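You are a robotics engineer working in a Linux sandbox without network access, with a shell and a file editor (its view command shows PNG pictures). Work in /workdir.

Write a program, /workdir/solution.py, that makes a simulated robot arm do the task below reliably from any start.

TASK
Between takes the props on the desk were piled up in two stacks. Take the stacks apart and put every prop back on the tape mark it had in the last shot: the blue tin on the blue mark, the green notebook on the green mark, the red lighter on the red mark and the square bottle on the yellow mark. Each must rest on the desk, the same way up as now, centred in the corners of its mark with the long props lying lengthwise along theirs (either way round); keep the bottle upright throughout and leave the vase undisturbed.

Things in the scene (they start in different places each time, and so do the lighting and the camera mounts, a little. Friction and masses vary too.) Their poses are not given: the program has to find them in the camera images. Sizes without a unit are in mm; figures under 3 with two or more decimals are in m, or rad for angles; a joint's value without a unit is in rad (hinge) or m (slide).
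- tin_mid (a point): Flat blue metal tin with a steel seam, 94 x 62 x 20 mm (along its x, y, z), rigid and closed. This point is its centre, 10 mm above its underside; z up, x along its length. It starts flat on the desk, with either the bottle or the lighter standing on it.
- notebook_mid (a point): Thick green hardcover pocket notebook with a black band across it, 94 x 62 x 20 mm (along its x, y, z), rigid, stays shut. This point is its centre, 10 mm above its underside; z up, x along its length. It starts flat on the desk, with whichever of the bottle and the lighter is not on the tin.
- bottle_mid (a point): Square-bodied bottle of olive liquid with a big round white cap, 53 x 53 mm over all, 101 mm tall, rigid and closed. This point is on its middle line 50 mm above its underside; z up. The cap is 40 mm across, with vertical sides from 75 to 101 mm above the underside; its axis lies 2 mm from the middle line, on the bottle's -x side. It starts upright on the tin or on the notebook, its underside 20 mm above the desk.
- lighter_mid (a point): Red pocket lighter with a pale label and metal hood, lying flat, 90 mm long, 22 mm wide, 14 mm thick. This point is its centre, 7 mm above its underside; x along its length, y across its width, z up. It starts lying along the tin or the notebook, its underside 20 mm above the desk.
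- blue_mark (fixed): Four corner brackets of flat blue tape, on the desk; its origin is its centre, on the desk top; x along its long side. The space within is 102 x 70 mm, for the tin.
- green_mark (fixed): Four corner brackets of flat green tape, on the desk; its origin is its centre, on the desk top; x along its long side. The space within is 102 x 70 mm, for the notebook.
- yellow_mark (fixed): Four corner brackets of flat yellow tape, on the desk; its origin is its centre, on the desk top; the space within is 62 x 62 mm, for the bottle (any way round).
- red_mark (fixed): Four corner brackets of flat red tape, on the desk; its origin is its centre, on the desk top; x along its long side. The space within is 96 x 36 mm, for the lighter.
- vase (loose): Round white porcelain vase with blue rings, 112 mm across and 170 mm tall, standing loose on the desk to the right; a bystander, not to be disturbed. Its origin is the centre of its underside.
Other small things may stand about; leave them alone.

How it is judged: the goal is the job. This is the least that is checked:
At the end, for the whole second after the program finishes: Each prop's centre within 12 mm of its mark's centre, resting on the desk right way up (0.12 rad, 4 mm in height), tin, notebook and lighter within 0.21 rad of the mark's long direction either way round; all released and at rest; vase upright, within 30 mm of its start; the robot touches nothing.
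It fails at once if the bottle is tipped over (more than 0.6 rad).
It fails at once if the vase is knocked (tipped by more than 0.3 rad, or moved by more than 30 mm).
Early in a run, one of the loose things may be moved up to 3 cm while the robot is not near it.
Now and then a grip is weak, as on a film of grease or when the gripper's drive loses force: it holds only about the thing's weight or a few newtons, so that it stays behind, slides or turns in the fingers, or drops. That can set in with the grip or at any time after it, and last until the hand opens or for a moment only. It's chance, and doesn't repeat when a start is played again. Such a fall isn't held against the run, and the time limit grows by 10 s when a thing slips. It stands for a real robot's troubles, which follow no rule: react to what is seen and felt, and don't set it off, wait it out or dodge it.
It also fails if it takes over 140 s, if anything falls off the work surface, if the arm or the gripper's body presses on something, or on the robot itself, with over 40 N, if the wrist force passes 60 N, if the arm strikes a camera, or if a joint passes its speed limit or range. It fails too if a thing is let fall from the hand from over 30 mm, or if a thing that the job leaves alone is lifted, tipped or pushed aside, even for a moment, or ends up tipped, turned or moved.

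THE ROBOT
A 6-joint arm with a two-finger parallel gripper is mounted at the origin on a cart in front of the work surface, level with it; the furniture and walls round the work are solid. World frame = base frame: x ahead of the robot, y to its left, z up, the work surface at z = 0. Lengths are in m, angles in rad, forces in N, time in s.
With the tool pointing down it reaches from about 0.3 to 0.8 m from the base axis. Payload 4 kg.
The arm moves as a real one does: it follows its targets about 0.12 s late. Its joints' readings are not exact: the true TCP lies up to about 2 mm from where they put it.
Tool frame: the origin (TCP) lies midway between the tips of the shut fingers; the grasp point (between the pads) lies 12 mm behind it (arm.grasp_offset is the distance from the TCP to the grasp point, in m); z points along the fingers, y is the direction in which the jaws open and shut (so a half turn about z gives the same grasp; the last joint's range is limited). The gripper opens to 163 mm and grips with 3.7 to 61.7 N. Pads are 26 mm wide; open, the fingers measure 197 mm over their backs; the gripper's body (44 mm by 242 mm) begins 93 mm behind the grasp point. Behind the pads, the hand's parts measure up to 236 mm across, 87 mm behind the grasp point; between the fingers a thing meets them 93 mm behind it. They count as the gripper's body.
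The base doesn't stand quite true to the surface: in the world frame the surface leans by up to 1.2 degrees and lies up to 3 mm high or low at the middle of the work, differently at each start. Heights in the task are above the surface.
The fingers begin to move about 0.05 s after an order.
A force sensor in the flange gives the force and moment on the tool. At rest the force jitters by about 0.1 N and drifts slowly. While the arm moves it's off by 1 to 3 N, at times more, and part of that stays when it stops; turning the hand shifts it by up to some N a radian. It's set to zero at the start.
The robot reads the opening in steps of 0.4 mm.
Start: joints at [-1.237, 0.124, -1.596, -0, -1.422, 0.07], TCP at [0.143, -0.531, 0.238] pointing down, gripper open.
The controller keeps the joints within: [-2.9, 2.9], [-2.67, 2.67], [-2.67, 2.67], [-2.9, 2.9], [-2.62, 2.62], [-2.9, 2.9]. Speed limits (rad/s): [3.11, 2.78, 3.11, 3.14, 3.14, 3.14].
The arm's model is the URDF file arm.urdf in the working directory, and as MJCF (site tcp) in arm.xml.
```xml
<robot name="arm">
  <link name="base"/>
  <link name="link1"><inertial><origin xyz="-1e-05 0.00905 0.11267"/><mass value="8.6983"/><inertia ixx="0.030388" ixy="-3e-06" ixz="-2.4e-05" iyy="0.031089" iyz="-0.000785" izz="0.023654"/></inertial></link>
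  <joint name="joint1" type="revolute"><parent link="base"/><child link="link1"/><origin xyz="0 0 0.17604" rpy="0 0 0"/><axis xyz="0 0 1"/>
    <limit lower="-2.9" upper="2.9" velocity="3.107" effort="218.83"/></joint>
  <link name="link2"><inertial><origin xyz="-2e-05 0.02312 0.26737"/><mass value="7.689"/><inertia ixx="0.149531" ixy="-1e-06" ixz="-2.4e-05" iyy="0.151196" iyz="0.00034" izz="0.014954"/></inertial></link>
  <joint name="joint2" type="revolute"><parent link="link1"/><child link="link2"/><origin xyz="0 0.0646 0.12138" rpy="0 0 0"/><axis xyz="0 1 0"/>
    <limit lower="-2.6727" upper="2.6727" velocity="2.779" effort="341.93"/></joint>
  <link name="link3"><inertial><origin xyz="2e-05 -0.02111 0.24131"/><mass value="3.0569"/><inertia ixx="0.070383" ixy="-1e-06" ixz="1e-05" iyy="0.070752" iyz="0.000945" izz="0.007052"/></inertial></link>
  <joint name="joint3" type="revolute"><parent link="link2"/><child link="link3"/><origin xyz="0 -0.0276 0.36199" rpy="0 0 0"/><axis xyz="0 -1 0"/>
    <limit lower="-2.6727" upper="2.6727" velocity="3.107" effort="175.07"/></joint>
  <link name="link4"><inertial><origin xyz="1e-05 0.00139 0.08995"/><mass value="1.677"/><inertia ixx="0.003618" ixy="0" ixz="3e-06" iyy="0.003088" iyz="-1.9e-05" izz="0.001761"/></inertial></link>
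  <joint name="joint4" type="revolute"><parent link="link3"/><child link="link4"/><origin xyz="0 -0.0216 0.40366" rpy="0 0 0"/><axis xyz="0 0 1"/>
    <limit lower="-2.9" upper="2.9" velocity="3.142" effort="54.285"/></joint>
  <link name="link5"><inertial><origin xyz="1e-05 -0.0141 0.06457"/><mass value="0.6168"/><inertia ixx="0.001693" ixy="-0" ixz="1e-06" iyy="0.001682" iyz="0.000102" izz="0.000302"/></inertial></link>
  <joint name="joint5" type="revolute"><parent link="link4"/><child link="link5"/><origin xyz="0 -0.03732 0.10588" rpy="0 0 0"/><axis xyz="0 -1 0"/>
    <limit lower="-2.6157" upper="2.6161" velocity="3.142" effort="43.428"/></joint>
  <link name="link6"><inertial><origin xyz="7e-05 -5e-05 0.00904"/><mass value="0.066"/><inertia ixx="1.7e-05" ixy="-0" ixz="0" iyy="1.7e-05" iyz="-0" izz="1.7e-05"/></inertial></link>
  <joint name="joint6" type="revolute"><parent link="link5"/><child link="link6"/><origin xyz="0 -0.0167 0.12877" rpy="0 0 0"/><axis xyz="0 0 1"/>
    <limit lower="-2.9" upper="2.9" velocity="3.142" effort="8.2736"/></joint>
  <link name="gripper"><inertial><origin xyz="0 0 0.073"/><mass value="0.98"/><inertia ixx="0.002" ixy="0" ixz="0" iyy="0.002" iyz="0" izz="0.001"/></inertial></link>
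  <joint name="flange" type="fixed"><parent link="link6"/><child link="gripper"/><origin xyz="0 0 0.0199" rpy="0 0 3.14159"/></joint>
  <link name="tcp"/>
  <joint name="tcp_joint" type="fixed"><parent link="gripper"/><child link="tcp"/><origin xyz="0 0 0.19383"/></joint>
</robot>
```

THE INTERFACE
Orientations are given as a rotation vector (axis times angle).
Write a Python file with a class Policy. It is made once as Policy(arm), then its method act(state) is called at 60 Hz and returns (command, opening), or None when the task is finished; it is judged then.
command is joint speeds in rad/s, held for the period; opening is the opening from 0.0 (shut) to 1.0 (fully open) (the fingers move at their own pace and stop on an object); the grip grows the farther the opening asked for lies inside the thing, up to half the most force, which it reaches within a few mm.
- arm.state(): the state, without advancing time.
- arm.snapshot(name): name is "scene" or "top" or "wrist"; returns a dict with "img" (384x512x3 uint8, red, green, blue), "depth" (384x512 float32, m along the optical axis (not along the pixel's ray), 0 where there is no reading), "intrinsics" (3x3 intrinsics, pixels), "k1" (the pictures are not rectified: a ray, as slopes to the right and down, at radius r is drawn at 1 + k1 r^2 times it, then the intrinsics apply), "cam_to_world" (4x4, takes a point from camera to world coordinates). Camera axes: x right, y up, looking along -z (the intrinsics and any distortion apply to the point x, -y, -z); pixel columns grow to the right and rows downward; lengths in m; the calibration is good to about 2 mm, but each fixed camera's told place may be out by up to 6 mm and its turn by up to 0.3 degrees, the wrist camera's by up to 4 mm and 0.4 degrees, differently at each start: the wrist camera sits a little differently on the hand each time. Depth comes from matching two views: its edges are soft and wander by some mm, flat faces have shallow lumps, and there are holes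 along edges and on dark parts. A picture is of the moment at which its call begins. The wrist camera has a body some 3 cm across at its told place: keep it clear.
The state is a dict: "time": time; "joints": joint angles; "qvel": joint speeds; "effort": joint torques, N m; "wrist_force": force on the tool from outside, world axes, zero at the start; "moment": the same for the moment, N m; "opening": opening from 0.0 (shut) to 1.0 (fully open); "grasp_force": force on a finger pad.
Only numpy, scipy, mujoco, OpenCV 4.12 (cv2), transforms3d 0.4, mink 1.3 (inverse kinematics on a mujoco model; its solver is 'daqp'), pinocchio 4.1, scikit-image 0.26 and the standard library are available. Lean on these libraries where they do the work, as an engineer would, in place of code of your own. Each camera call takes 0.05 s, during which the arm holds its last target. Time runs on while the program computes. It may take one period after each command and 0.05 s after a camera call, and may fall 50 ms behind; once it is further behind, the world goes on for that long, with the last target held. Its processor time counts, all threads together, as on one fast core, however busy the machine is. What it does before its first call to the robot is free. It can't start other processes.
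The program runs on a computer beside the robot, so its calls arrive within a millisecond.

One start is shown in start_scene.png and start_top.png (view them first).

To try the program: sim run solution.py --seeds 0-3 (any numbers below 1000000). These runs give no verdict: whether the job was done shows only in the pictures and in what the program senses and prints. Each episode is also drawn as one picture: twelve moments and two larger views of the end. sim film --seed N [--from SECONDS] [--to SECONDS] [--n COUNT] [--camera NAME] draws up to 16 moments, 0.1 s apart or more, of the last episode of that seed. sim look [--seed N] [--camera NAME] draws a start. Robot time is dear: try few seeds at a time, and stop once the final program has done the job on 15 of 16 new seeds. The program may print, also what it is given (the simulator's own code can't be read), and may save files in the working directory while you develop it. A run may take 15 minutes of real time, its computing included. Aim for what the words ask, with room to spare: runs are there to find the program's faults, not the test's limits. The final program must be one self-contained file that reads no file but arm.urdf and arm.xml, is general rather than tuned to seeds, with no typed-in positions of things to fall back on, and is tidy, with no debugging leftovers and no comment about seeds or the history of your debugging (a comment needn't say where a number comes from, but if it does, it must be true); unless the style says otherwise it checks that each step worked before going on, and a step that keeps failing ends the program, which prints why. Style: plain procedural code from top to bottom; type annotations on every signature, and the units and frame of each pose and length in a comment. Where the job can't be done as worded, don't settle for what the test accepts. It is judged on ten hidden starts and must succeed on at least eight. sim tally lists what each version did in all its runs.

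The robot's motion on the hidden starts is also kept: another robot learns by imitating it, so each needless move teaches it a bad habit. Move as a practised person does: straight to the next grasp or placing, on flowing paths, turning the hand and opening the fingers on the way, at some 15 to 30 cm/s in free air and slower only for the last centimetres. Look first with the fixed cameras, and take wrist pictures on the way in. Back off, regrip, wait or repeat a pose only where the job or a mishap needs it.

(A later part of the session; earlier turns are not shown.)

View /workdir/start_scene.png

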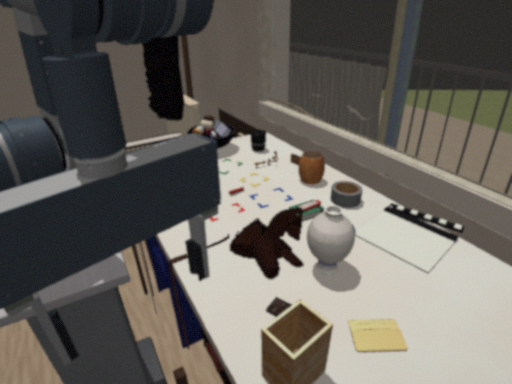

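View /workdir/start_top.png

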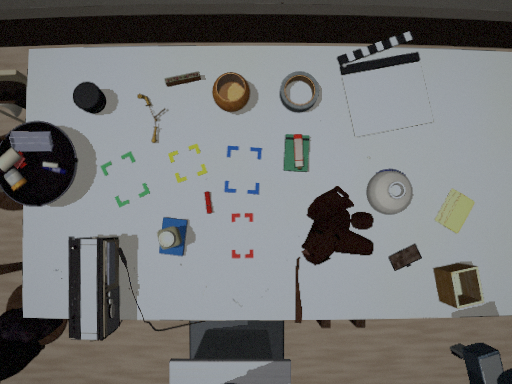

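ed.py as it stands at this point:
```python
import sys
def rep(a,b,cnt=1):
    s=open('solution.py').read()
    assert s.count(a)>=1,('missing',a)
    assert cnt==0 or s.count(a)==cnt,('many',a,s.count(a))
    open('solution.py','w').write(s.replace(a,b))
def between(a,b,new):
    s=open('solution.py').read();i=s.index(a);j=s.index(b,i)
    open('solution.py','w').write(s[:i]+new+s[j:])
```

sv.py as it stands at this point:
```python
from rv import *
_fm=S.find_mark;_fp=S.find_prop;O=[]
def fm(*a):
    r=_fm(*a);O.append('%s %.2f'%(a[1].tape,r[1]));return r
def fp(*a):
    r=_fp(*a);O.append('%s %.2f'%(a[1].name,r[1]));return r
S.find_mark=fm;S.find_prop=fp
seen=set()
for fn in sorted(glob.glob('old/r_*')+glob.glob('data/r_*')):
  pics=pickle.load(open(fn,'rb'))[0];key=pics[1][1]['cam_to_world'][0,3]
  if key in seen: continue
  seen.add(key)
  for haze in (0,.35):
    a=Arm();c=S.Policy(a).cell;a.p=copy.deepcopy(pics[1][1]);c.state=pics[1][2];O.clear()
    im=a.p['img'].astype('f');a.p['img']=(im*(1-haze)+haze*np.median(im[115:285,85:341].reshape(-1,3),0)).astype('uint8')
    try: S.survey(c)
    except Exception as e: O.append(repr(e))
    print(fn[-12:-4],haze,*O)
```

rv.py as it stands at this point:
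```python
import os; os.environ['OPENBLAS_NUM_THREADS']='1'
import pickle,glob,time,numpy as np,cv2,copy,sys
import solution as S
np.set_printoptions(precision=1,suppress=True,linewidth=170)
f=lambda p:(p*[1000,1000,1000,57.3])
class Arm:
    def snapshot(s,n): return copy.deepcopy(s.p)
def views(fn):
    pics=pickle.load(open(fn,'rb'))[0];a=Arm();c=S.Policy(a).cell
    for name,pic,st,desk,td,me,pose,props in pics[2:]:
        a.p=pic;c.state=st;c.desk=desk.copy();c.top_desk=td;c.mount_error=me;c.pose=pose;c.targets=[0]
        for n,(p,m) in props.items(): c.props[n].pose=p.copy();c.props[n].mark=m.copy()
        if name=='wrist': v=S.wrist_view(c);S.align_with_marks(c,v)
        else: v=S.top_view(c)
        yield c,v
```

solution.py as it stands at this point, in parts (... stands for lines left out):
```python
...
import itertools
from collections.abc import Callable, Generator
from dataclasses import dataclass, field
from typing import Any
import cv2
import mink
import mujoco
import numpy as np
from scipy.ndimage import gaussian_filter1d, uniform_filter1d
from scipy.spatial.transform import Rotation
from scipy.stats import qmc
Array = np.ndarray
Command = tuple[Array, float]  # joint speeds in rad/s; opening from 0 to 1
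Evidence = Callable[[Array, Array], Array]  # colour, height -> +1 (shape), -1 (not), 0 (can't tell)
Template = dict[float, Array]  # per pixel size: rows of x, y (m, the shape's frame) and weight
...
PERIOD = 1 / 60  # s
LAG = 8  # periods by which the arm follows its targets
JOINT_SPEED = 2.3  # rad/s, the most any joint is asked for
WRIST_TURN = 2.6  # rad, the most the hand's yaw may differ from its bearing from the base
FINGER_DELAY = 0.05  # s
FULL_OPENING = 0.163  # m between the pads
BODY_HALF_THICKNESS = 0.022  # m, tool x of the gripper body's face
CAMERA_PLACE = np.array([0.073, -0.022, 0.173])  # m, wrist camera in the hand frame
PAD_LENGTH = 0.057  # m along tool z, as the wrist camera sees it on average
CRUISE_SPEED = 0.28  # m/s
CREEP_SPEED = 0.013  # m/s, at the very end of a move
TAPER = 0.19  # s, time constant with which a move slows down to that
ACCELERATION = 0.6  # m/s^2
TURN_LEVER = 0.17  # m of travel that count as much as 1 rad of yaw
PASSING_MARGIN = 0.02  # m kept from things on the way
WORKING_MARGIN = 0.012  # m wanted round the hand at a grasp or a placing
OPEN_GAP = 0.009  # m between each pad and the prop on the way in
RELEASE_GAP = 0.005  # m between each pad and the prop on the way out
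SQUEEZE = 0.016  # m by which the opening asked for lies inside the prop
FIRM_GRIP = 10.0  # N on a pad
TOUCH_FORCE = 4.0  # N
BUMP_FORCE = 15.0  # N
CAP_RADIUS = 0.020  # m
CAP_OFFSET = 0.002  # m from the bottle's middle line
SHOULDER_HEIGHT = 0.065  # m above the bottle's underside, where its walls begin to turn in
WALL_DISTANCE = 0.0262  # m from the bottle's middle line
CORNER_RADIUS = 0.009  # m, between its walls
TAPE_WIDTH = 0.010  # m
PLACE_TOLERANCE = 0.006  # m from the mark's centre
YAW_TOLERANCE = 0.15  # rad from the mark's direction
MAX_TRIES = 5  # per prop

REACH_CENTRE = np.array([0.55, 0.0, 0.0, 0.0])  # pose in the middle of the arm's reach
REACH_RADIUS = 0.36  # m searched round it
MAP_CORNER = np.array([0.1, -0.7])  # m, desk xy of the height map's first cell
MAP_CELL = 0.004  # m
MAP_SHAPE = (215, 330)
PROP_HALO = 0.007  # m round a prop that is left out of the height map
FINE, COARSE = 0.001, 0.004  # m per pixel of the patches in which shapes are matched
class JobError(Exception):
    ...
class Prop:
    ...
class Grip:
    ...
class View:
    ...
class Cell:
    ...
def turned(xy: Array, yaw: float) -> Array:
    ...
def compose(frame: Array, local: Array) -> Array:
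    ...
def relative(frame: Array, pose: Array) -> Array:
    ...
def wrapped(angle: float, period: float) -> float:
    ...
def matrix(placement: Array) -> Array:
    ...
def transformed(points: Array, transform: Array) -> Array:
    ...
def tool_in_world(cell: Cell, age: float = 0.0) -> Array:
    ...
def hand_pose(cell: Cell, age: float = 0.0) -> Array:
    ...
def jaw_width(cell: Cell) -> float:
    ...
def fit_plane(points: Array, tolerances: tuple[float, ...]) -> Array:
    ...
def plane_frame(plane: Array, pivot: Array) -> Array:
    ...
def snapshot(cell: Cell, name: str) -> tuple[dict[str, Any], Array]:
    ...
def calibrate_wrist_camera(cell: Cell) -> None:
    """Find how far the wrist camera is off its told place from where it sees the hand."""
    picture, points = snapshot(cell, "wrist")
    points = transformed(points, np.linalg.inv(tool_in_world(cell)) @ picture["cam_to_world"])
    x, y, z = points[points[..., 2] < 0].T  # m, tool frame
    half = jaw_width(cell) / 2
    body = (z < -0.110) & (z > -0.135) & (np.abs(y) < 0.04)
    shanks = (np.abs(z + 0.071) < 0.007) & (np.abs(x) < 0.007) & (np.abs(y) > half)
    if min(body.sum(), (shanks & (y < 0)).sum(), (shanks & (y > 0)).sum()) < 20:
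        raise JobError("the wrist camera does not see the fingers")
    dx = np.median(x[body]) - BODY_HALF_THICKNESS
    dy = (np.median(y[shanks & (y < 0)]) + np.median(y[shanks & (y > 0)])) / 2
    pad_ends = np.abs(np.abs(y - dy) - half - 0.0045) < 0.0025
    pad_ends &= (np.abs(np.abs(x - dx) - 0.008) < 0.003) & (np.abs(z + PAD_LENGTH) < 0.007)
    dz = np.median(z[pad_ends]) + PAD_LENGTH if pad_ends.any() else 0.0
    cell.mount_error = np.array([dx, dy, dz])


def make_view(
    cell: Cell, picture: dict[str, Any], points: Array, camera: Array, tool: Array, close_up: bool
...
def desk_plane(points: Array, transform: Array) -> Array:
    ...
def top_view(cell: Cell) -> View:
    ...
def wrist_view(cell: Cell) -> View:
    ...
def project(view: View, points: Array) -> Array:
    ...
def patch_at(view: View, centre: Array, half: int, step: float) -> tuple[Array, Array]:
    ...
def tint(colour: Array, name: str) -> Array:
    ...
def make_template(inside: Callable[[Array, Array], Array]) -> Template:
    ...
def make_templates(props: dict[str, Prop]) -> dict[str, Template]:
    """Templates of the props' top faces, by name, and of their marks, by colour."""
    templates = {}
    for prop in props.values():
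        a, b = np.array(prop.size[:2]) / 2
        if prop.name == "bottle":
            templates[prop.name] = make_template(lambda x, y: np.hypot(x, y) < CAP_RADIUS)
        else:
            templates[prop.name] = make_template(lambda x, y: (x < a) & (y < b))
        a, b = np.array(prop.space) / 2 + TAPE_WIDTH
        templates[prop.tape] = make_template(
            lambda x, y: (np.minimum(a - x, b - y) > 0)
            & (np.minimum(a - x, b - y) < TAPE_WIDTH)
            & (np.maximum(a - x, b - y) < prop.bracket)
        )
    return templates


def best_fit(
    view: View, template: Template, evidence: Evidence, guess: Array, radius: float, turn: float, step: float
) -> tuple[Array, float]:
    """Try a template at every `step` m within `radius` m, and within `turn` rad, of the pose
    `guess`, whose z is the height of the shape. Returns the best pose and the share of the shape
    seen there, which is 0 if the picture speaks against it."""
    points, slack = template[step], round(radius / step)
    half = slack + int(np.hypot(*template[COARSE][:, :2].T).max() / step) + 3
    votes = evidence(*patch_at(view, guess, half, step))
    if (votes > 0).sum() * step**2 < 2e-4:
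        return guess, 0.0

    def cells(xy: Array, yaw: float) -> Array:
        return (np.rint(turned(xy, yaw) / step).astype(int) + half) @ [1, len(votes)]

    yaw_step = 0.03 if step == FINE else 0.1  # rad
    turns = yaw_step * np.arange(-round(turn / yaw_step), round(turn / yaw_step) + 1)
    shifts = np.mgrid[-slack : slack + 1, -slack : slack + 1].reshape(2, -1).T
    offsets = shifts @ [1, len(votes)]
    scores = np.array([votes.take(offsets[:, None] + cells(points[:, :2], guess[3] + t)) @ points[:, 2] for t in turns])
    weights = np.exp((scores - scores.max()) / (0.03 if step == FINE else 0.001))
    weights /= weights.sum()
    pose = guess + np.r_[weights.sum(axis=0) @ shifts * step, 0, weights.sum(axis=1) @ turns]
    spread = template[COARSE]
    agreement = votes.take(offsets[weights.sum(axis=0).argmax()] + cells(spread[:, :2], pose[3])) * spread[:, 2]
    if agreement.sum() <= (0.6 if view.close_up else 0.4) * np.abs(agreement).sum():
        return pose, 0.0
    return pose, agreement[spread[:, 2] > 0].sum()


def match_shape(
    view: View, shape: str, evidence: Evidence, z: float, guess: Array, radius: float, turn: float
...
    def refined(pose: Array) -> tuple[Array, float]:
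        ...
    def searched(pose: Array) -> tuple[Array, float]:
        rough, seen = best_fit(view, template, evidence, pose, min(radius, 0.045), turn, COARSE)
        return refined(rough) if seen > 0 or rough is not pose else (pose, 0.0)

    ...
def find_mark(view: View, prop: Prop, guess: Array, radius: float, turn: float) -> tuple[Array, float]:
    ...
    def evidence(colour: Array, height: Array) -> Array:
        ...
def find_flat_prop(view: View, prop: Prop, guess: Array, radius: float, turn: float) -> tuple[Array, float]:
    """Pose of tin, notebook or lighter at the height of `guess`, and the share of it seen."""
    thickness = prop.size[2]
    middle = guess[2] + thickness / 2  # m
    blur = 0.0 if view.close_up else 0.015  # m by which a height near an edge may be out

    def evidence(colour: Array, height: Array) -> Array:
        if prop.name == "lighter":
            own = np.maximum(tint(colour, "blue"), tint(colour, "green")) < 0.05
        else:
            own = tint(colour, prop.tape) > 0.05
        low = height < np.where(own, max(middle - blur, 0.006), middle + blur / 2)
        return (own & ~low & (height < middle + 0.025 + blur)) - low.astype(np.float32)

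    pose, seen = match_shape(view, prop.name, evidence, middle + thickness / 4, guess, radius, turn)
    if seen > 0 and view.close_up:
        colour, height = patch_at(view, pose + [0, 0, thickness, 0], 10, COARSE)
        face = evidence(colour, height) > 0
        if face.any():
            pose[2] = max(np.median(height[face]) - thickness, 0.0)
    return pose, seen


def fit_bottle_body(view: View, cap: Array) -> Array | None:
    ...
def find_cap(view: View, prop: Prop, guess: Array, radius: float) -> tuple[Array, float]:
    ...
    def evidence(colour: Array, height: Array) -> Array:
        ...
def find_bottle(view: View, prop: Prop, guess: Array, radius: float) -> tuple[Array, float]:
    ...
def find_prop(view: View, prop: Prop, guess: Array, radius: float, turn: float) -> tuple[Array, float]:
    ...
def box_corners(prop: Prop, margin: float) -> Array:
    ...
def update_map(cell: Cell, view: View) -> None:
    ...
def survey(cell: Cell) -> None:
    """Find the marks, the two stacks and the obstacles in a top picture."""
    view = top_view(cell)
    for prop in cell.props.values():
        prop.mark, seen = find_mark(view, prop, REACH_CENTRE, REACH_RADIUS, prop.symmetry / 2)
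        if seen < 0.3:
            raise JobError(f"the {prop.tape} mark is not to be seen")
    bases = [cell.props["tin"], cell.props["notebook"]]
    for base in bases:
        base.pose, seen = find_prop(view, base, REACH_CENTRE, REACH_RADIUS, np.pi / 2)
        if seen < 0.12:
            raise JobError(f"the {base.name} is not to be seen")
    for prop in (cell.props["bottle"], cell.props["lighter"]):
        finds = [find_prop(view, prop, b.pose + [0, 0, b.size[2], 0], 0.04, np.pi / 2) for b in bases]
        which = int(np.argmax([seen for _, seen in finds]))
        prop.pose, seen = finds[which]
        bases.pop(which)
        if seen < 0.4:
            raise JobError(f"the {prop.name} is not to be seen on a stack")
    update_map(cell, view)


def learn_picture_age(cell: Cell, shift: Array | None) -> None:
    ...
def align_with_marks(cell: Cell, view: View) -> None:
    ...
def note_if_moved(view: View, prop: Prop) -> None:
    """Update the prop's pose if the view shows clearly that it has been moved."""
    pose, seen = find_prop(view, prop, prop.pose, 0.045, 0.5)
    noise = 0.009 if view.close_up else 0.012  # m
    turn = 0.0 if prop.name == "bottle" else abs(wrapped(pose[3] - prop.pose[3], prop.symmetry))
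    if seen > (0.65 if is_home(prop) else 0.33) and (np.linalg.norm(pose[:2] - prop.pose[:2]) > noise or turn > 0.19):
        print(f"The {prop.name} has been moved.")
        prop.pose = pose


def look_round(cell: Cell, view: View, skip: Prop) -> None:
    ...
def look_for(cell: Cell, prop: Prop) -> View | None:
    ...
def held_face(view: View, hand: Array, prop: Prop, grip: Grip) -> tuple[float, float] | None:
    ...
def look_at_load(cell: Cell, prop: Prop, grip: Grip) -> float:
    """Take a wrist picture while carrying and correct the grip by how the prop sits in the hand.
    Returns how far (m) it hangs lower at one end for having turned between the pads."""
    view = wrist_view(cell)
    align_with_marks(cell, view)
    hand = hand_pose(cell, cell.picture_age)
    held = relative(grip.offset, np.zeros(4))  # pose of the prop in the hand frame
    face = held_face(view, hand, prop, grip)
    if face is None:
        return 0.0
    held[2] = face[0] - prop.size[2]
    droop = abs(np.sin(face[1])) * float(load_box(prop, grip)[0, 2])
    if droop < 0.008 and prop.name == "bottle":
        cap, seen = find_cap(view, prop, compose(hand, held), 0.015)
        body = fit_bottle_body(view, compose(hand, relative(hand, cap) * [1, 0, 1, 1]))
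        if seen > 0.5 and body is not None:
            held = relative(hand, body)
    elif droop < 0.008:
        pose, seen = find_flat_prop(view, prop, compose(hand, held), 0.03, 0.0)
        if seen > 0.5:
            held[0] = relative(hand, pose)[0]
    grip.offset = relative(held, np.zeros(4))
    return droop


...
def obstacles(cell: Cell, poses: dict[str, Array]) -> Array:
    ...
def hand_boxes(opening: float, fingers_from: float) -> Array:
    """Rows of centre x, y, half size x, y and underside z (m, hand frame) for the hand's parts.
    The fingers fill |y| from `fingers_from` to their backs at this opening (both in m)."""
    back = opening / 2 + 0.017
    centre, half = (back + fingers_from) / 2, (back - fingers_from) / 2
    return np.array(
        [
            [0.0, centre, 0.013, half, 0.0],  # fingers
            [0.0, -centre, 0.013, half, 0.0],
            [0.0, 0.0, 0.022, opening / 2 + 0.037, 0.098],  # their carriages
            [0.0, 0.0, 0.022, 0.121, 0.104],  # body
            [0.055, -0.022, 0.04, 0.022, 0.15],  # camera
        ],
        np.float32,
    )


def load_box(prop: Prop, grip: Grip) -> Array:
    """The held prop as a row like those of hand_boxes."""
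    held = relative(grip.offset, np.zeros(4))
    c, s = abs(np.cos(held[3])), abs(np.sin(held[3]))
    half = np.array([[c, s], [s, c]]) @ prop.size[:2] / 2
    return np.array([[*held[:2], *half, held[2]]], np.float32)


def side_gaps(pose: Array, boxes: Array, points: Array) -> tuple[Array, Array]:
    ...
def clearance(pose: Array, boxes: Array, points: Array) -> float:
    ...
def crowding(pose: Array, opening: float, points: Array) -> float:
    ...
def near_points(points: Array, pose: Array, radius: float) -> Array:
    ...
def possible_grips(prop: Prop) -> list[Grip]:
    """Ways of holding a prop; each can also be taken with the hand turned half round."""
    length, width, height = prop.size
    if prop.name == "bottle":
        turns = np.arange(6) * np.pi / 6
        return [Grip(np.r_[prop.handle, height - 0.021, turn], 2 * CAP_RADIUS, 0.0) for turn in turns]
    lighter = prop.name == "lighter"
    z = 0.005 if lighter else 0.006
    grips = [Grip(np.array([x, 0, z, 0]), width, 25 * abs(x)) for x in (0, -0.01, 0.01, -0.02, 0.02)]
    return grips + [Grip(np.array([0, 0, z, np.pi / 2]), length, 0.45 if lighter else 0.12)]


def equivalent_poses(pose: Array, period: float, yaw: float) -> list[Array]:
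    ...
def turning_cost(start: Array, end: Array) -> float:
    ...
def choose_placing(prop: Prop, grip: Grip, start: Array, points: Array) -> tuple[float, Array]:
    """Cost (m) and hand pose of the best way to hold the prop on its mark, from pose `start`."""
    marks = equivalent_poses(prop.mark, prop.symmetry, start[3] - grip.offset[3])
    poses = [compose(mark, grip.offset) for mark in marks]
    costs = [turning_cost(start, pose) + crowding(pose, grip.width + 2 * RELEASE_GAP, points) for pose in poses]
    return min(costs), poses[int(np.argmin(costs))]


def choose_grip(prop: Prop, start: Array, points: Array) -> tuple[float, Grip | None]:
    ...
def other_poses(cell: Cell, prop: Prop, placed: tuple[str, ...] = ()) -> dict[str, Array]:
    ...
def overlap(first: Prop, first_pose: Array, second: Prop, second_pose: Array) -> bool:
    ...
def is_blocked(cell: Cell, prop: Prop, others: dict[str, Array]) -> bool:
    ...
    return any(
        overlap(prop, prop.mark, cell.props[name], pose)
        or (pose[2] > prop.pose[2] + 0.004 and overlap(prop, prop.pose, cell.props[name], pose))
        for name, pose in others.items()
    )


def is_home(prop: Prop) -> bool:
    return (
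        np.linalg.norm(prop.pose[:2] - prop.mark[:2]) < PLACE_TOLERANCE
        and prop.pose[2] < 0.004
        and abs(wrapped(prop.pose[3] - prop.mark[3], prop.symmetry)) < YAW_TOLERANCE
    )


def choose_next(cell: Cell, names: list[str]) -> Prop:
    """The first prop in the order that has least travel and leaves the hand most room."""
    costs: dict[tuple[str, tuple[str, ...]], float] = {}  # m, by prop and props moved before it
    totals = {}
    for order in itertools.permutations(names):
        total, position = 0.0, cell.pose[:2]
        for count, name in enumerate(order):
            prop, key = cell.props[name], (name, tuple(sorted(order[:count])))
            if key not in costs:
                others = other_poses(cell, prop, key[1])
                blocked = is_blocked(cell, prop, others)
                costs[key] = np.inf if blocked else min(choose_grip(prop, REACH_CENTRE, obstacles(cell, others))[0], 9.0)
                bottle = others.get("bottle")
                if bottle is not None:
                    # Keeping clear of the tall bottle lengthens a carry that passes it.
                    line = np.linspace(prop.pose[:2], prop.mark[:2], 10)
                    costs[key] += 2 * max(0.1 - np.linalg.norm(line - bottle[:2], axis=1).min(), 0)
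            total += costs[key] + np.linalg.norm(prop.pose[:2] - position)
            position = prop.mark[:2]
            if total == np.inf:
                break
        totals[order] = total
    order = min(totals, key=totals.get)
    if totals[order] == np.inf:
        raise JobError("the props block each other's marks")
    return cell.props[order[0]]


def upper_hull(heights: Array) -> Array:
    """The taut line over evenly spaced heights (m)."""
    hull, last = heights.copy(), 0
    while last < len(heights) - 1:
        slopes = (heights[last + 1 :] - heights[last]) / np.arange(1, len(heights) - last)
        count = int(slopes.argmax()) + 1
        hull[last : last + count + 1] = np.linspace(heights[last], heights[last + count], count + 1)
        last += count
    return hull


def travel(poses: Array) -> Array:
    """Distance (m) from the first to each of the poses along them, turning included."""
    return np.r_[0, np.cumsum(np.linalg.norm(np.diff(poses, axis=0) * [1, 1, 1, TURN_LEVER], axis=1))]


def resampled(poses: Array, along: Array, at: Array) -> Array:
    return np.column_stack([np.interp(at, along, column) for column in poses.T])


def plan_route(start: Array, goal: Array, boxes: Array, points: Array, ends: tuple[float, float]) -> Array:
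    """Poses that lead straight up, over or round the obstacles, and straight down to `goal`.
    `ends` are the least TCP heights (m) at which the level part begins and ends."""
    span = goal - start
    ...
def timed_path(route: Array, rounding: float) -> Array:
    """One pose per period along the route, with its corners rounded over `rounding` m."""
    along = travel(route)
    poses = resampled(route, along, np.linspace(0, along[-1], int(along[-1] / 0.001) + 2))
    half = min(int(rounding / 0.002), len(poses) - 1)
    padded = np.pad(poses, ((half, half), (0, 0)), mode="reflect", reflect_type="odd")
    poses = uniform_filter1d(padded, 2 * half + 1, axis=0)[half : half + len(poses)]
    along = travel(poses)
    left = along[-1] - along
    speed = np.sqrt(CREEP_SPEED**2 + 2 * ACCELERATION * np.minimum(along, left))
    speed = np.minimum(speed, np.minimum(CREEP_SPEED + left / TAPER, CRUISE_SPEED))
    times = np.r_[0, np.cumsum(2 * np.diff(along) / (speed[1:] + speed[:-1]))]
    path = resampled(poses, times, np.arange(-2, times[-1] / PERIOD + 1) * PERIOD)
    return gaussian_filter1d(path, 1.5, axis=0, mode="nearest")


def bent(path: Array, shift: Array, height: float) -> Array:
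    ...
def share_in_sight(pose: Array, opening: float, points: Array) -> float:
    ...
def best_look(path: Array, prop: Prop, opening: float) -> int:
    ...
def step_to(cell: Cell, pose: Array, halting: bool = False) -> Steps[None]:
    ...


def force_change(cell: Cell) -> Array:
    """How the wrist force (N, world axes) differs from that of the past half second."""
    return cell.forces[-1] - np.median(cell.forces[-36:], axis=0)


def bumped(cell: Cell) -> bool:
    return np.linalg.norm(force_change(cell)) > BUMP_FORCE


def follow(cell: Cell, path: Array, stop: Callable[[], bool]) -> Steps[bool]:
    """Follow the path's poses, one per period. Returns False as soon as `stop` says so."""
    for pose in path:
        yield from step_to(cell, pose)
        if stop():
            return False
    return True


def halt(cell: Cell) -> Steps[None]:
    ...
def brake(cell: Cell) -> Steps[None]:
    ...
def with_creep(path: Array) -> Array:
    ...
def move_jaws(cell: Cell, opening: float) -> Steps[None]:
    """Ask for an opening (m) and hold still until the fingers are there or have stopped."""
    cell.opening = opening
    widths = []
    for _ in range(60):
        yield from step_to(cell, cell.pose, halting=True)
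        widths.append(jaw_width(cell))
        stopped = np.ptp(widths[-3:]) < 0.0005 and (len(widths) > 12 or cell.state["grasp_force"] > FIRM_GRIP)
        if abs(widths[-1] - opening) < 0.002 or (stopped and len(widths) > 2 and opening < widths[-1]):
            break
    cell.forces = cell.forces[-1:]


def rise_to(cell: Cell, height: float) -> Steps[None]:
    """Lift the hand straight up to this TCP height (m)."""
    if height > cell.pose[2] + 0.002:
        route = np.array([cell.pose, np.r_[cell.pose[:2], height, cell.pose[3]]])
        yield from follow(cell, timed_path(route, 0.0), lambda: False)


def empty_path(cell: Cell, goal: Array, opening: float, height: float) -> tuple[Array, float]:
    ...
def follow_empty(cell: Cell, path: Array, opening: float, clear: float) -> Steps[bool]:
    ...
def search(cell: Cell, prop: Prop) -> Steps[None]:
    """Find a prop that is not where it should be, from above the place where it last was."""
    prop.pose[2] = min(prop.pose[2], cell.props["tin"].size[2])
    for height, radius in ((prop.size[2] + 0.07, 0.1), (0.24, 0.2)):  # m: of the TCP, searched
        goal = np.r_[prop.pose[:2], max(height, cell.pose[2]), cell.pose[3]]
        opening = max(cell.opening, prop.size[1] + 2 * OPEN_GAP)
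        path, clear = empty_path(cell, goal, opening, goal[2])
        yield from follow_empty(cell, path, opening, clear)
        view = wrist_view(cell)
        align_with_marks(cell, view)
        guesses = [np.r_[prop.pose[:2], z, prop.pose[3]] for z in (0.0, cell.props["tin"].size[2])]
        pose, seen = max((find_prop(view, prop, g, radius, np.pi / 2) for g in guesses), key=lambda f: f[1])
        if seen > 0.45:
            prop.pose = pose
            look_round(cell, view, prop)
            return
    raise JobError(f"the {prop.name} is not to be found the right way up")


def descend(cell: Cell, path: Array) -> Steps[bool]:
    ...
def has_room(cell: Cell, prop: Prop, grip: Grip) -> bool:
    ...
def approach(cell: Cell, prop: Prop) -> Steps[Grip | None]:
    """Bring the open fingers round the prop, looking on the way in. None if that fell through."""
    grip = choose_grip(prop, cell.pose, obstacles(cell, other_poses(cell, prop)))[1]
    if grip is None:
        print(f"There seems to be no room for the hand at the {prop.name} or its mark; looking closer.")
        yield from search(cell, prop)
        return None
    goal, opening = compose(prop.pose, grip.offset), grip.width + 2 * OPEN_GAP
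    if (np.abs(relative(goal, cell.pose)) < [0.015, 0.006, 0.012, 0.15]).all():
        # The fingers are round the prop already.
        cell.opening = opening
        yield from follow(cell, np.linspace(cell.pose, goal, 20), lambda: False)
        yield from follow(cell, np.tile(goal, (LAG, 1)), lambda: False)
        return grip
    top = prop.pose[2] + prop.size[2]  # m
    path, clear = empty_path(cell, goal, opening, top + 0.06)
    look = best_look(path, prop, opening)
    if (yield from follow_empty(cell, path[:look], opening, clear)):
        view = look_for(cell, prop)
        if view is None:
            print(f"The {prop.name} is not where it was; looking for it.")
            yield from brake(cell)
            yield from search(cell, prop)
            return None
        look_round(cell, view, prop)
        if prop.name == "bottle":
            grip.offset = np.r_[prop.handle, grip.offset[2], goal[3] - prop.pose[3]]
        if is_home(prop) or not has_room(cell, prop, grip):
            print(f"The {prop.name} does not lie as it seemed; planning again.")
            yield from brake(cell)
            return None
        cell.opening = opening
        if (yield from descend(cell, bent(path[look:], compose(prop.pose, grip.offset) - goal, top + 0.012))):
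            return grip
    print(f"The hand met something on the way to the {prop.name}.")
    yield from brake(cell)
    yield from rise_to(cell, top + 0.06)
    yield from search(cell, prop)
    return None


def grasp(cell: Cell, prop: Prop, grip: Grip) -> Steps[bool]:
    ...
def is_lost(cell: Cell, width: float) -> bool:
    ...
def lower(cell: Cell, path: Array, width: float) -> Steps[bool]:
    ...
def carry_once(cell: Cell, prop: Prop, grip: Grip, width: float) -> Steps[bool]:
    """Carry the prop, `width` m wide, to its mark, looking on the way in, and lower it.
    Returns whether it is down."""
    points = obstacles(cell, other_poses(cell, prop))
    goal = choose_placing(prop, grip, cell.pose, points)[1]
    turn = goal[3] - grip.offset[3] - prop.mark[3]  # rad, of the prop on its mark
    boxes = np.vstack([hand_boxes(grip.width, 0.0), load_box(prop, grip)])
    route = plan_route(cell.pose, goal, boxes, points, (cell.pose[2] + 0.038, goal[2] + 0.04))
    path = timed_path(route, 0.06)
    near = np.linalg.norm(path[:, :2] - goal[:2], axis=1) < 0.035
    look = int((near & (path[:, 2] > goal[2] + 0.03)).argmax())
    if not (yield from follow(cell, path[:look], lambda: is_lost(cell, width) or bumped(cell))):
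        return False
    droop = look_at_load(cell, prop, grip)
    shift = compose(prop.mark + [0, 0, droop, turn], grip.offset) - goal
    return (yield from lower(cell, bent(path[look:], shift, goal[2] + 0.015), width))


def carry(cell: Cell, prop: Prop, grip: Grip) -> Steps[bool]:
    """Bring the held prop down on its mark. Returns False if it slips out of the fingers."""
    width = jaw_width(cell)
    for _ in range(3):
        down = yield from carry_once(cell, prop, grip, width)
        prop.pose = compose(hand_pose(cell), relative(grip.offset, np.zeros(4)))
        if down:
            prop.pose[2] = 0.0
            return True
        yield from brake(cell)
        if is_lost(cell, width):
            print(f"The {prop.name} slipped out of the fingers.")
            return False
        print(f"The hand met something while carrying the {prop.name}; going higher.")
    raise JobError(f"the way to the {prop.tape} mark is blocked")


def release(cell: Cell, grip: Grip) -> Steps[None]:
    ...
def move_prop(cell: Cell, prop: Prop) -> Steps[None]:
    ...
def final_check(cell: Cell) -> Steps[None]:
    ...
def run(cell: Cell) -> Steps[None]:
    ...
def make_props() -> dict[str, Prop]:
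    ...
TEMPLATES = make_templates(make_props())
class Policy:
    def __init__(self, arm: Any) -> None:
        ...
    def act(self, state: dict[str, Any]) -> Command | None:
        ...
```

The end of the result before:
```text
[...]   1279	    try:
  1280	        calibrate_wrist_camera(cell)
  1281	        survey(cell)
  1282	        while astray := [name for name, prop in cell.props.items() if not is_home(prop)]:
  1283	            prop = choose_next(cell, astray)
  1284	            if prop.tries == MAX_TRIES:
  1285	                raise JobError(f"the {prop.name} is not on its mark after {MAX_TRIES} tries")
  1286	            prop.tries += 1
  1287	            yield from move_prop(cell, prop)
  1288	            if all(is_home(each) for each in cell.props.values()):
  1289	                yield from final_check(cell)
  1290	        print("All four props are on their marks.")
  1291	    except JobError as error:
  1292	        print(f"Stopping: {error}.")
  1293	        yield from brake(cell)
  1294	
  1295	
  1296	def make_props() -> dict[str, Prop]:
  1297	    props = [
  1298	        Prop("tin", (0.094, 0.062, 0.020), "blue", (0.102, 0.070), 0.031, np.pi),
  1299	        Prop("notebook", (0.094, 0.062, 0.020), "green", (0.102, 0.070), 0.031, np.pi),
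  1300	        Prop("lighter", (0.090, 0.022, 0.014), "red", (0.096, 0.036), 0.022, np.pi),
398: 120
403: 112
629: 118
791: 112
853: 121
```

```bash
cd /workdir && sed -n 1296,1400p solution.py; cp solution.py old/solution_before_tidy.py; sim tally | tail -30
```

```text
def make_props() -> dict[str, Prop]:
    props = [
        Prop("tin", (0.094, 0.062, 0.020), "blue", (0.102, 0.070), 0.031, np.pi),
        Prop("notebook", (0.094, 0.062, 0.020), "green", (0.102, 0.070), 0.031, np.pi),
        Prop("lighter", (0.090, 0.022, 0.014), "red", (0.096, 0.036), 0.022, np.pi),
        Prop("bottle", (0.053, 0.053, 0.101), "yellow", (0.062, 0.062), 0.026, np.pi / 2),
    ]
    return {prop.name: prop for prop in props}


TEMPLATES = make_templates(make_props())


class Policy:
    def __init__(self, arm: Any) -> None:
        cv2.setNumThreads(1)
        model = mujoco.MjModel.from_xml_path("arm.xml")
        speeds = {model.joint(index).name: JOINT_SPEED for index in range(model.njnt)}
        limits = [mink.ConfigurationLimit(model), mink.VelocityLimit(model, speeds)]
        task = mink.FrameTask("tcp", "site", position_cost=1.0, orientation_cost=1.0)
        self.cell = Cell(arm, mink.Configuration(model), task, limits, make_props())
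        self.steps = run(self.cell)

    def act(self, state: dict[str, Any]) -> Command | None:
        self.cell.state = state
        return next(self.steps, None)
version 1, probe.py: 4 runs, on seeds 0-3; peak wrist force 0 N, highest fall 0 mm, largest shift of a thing to be left alone 0 mm
version 2, probe.py: 2 runs, on seeds 5-6; peak wrist force 2 N, highest fall 0 mm, largest shift of a thing to be left alone 0 mm
version 3, dev.py: 2 runs, on seeds 0-1; peak wrist force 39 N, highest fall 0 mm, largest shift of a thing to be left alone 0 mm
version 4, dev.py: 3 runs, on seeds 1-3; peak wrist force 36 N, highest fall 0 mm, largest shift of a thing to be left alone 0 mm
version 5, dev.py: 2 runs, on seeds 2-3; peak wrist force 31 N, highest fall 0 mm, largest shift of a thing to be left alone 0 mm
version 6, dev.py: 3 runs, on seeds 4-6; peak wrist force 23 N, highest fall 0 mm, largest shift of a thing to be left alone 0 mm
version 7, dev.py: 8 runs, on seeds 10-17; peak wrist force 8 N, highest fall 0 mm, largest shift of a thing to be left alone 0 mm
version 8, dev.py: 8 runs, on seeds 15,20-26; peak wrist force 3 N, highest fall 1 mm, largest shift of a thing to be left alone 0 mm
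version 9, devi.py: 6 runs, on seeds 30-35; peak wrist force 15 N, highest fall 62 mm, largest shift of a thing to be left alone 0 mm
The program as it stands hasn't run.
```

```bash
cd /workdir && cat > e.py <<'EOF'
from ed import *
rep("        if seen < 0.12:\n","        if seen < 0.05:\n")
rep("MAX_TRIES = 5 ","MAX_TRIES = 6 ")
rep("""    scores = np.array([votes.take(offsets[:, None] + cells(points[:, :2], guess[3] + t)) @ points[:, 2] for t in turns])
""","""    spots = [cells(points[:, :2], guess[3] + each) for each in turns]
    scores = np.array([votes.take(offsets[:, None] + each) @ points[:, 2] for each in spots])
""")
rep("""    spread = template[COARSE]
    agreement = votes.take(offsets[weights.sum(axis=0).argmax()] + cells(spread[:, :2], pose[3])) * spread[:, 2]
""","""    spread, centre = template[COARSE], offsets[weights.sum(axis=0).argmax()]
    agreement = votes.take(centre + cells(spread[:, :2], pose[3])) * spread[:, 2]
""")
rep("""        rough, seen = best_fit(view, template, evidence, pose, min(radius, 0.045), turn, COARSE)
        return refined(rough) if seen > 0 or rough is not pose else (pose, 0.0)
""","""        return refined(best_fit(view, template, evidence, pose, min(radius, 0.045), turn, COARSE)[0])
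""")
rep("""    if seen > (0.65 if is_home(prop) else 0.33) and (np.linalg.norm(pose[:2] - prop.pose[:2]) > noise or turn > 0.19):
""","""    moved = np.linalg.norm(pose[:2] - prop.pose[:2]) > noise or turn > 0.19
    if moved and seen > (0.65 if is_home(prop) else 0.33):
""")
rep("""    costs = [turning_cost(start, pose) + crowding(pose, grip.width + 2 * RELEASE_GAP, points) for pose in poses]
""","""    opening = grip.width + 2 * RELEASE_GAP  # m
    costs = [turning_cost(start, pose) + crowding(pose, opening, points) for pose in poses]
""")
between("def choose_next(","def upper_hull(",'''def move_cost(cell: Cell, prop: Prop, placed: tuple[str, ...]) -> float:
    """Cost (m) of moving a prop once those named in `placed` are on their marks."""
    others = other_poses(cell, prop, placed)
    if is_blocked(cell, prop, others):
        return np.inf
    cost = min(choose_grip(prop, REACH_CENTRE, obstacles(cell, others))[0], 9.0)
    if "bottle" in others:
        # Keeping clear of the tall bottle lengthens a carry that passes it.
        line = np.linspace(prop.pose[:2], prop.mark[:2], 10)
        cost += 2 * max(0.1 - np.linalg.norm(line - others["bottle"][:2], axis=1).min(), 0)
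    return cost


def choose_next(cell: Cell, names: list[str]) -> Prop:
    """The first prop in the order that has least travel and leaves the hand most room."""
    costs: dict[tuple[str, tuple[str, ...]], float] = {}  # m, by prop and props moved before it
    totals = {}
    for order in itertools.permutations(names):
        total, position = 0.0, cell.pose[:2]
        for count, name in enumerate(order):
            prop, placed = cell.props[name], tuple(sorted(order[:count]))
            if (name, placed) not in costs:
                costs[name, placed] = move_cost(cell, prop, placed)
            total += costs[name, placed] + np.linalg.norm(prop.pose[:2] - position)
            position = prop.mark[:2]
            if total == np.inf:
                break
        totals[order] = total
    order = min(totals, key=totals.get)
    if totals[order] == np.inf:
        raise JobError("the props block each other's marks")
    return cell.props[order[0]]


''')
rep("stop: Callable[[], bool]) -> Steps[bool]:","stop: Callable[[], bool] | None = None) -> Steps[bool]:")
rep("        if stop():\n","        if stop is not None and stop():\n")
rep(", lambda: False)",")",0)
rep("def is_home(prop: Prop) -> bool:\n",'def is_home(prop: Prop) -> bool:\n    """Whether the prop was last seen on the desk, centred on its mark and in line with it."""\n')
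rep("def bumped(cell: Cell) -> bool:\n",'def bumped(cell: Cell) -> bool:\n    """Whether the wrist force says that the hand has run into something."""\n')
rep("def resampled(poses: Array, along: Array, at: Array) -> Array:\n",'def resampled(poses: Array, along: Array, at: Array) -> Array:\n    """The poses, which lie at the distances or times `along`, interpolated to those in `at`."""\n')
rep("def make_props() -> dict[str, Prop]:\n",'def make_props() -> dict[str, Prop]:\n    """The props by name, with the sizes (m) of each and of its mark; their poses are yet to be seen."""\n')
rep("        a, b = np.array(prop.size[:2]) / 2\n","        a, b = np.array(prop.size[:2]) / 2  # m, along prop x, y\n")
rep("        a, b = np.array(prop.space) / 2 + TAPE_WIDTH\n","        a, b = np.array(prop.space) / 2 + TAPE_WIDTH  # m, along mark x, y\n")
rep("    z = 0.005 if lighter else 0.006\n","    z = 0.005 if lighter else 0.006  # m, of the TCP above the prop's underside\n")
rep("    half = jaw_width(cell) / 2\n","    half = jaw_width(cell) / 2  # m\n")
rep("    held = relative(grip.offset, np.zeros(4))\n    c, s","    held = relative(grip.offset, np.zeros(4))  # pose of the prop in the hand frame\n    c, s")
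rep("    thickness = prop.size[2]\n","    thickness = prop.size[2]  # m\n")
rep("    back = opening / 2 + 0.017\n","    back = opening / 2 + 0.017  # m\n")
rep("    goal, opening = compose(prop.pose, grip.offset), grip.width + 2 * OPEN_GAP\n","    goal, opening = compose(prop.pose, grip.offset), grip.width + 2 * OPEN_GAP  # hand pose; m\n")
rep("    goal = choose_placing(prop, grip, cell.pose, points)[1]\n","    goal = choose_placing(prop, grip, cell.pose, points)[1]  # hand pose\n")
rep("    width = jaw_width(cell)\n","    width = jaw_width(cell)  # m\n")
rep("    widths = []\n","    widths = []  # m, one per period\n")
rep("        opening = max(cell.opening, prop.size[1] + 2 * OPEN_GAP)\n","        opening = max(cell.opening, prop.size[1] + 2 * OPEN_GAP)  # m\n")
rep("    speed = np.sqrt(CREEP_SPEED**2 + 2 * ACCELERATION * np.minimum(along, left))\n","    speed = np.sqrt(CREEP_SPEED**2 + 2 * ACCELERATION * np.minimum(along, left))  # m/s\n")
rep("    left = along[-1] - along\n","    left = along[-1] - along  # m\n")
rep("class Policy:\n",'class Policy:\n    """Steps through `run`, one command per call."""\n\n')
EOF
python e.py; awk 'length>110{print NR": "length}' solution.py; python -c "import solution"; python sv.py 2>&1 | tail -40
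```

```text
8364.730 0 blue 0.69 green 0.45 red 0.86 yellow 0.80 tin 0.48 notebook 0.52 bottle 0.86 bottle 0.00 lighter 0.86
8364.730 0.35 blue 0.60 green 0.52 red 0.60 yellow 0.56 tin 0.46 notebook 0.46 bottle 0.87 bottle 0.00 lighter 0.91
8535.654 0 blue 0.74 green 0.61 red 0.90 yellow 0.74 tin 0.44 notebook 0.50 bottle 0.89 bottle 0.00 lighter 0.80
8535.654 0.35 blue 0.66 green 0.62 red 0.68 yellow 0.69 tin 0.42 notebook 0.46 bottle 0.89 bottle 0.00 lighter 0.86
8799.403 0 blue 0.65 green 0.63 red 0.87 yellow 0.85 tin 0.59 notebook 0.40 bottle 0.00 bottle 0.79 lighter 0.66
8799.403 0.35 blue 0.67 green 0.69 red 0.63 yellow 0.67 tin 0.56 notebook 0.38 bottle 0.00 bottle 0.77 lighter 0.80
8804.852 0 blue 0.72 green 0.70 red 0.89 yellow 0.81 tin 0.50 notebook 0.61 bottle 0.77 bottle 0.00 lighter 0.80
8804.852 0.35 blue 0.64 green 0.67 red 0.64 yellow 0.62 tin 0.48 notebook 0.56 bottle 0.77 bottle 0.00 lighter 0.91
8807.943 0 blue 0.72 green 0.66 red 0.89 yellow 0.91 tin 0.43 notebook 0.58 bottle 0.77 bottle 0.00 lighter 0.80
8807.943 0.35 blue 0.64 green 0.62 red 0.69 yellow 0.72 tin 0.40 notebook 0.53 bottle 0.80 bottle 0.00 lighter 0.88
8947.321 0 blue 0.75 green 0.68 red 0.92 yellow 0.85 tin 0.65 notebook 0.53 bottle 0.00 bottle 0.98 lighter 0.86
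8947.321 0.35 blue 0.63 green 0.72 red 0.70 yellow 0.62 tin 0.64 notebook 0.48 bottle 0.00 bottle 0.98 lighter 0.86
8952.425 0 blue 0.74 green 0.61 red 0.92 yellow 0.74 tin 0.65 notebook 0.43 bottle 0.00 bottle 0.95 lighter 0.86
8952.425 0.35 blue 0.74 green 0.67 red 0.64 yellow 0.66 tin 0.65 notebook 0.30 bottle 0.00 bottle 0.95 lighter 0.84
8959.149 0 blue 0.69 green 0.50 red 0.83 yellow 0.76 tin 0.65 notebook 0.46 bottle 0.00 bottle 0.68 lighter 0.82
8959.149 0.35 blue 0.67 green 0.59 red 0.53 yellow 0.72 tin 0.60 notebook 0.32 bottle 0.00 bottle 0.66 lighter 0.82
8961.159 0 blue 0.85 green 0.55 red 0.91 yellow 0.90 tin 0.65 notebook 0.37 bottle 0.00 bottle 0.91 lighter 0.77
8961.159 0.35 blue 0.69 green 0.54 red 0.63 yellow 0.67 tin 0.62 notebook 0.31 bottle 0.00 bottle 0.88 lighter 0.82
9005.114 0 blue 0.73 green 0.64 red 0.93 yellow 0.82 tin 0.48 notebook 0.55 bottle 0.96 bottle 0.00 lighter 0.95
9005.114 0.35 blue 0.67 green 0.61 red 0.69 yellow 0.65 tin 0.48 notebook 0.50 bottle 0.98 bottle 0.00 lighter 0.93
9013.957 0 blue 0.68 green 0.61 red 0.85 yellow 0.85 tin 0.63 notebook 0.43 bottle 0.00 bottle 0.96 lighter 0.86
9013.957 0.35 blue 0.70 green 0.66 red 0.56 yellow 0.75 tin 0.61 notebook 0.13 bottle 0.00 bottle 0.96 lighter 0.89
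9016.800 0 blue 0.77 green 0.68 red 0.93 yellow 0.82 tin 0.45 notebook 0.62 bottle 0.95 bottle 0.00 lighter 0.93
9016.800 0.35 blue 0.67 green 0.66 red 0.76 yellow 0.61 tin 0.45 notebook 0.56 bottle 0.95 bottle 0.00 lighter 0.95
9022.323 0 blue 0.62 green 0.64 red 0.81 yellow 0.66 tin 0.48 notebook 0.55 bottle 0.91 bottle 0.00 lighter 0.89
9022.323 0.35 blue 0.66 green 0.66 red 0.64 yellow 0.67 tin 0.46 notebook 0.51 bottle 0.88 bottle 0.00 lighter 0.96
9347.998 0 blue 0.54 green 0.53 red 0.79 yellow 0.74 tin 0.57 notebook 0.50 bottle 0.00 bottle 0.86 lighter 0.80
9347.998 0.35 blue 0.59 green 0.61 red 0.56 yellow 0.72 tin 0.56 notebook 0.38 bottle 0.00 bottle 0.80 lighter 0.80
9353.704 0 blue 0.73 green 0.51 red 0.88 yellow 0.79 tin 0.66 notebook 0.41 bottle 0.00 bottle 0.91 lighter 0.79
9353.704 0.35 blue 0.59 green 0.42 red 0.63 yellow 0.54 tin 0.62 notebook 0.36 bottle 0.00 bottle 0.89 lighter 0.84
9365.713 0 blue 0.76 green 0.58 red 0.83 yellow 0.81 tin 0.47 notebook 0.55 bottle 0.89 bottle 0.00 lighter 0.91
9365.713 0.35 blue 0.55 green 0.44 red 0.66 yellow 0.53 tin 0.47 notebook 0.52 bottle 0.93 bottle 0.00 lighter 0.95
9378.117 0 blue 0.63 green 0.67 red 0.86 yellow 0.86 tin 0.61 notebook 0.49 bottle 0.00 bottle 0.91 lighter 0.88
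9378.117 0.35 blue 0.64 green 0.64 red 0.58 yellow 0.69 tin 0.60 notebook 0.42 bottle 0.00 bottle 0.91 lighter 0.88
9425.434 0 blue 0.51 green 0.54 red 0.82 yellow 0.67 tin 0.44 notebook 0.55 bottle 0.98 bottle 0.00 lighter 0.96
9425.434 0.35 blue 0.56 green 0.60 red 0.47 yellow 0.60 tin 0.50 notebook 0.50 bottle 0.98 bottle 0.00 lighter 0.98
9425.569 0 blue 0.72 green 0.72 red 0.94 yellow 0.88 tin 0.69 notebook 0.47 bottle 0.00 bottle 0.45 lighter 0.79
9425.569 0.35 blue 0.67 green 0.74 red 0.62 yellow 0.68 tin 0.66 notebook 0.43 bottle 0.00 bottle 0.43 lighter 0.88
9448.622 0 blue 0.75 green 0.55 red 0.89 yellow 0.77 tin 0.66 notebook 0.35 bottle 0.00 bottle 0.93 lighter 0.73
9448.622 0.35 blue 0.73 green 0.57 red 0.61 yellow 0.66 tin 0.63 notebook 0.29 bottle 0.00 bottle 0.95 lighter 0.80
```

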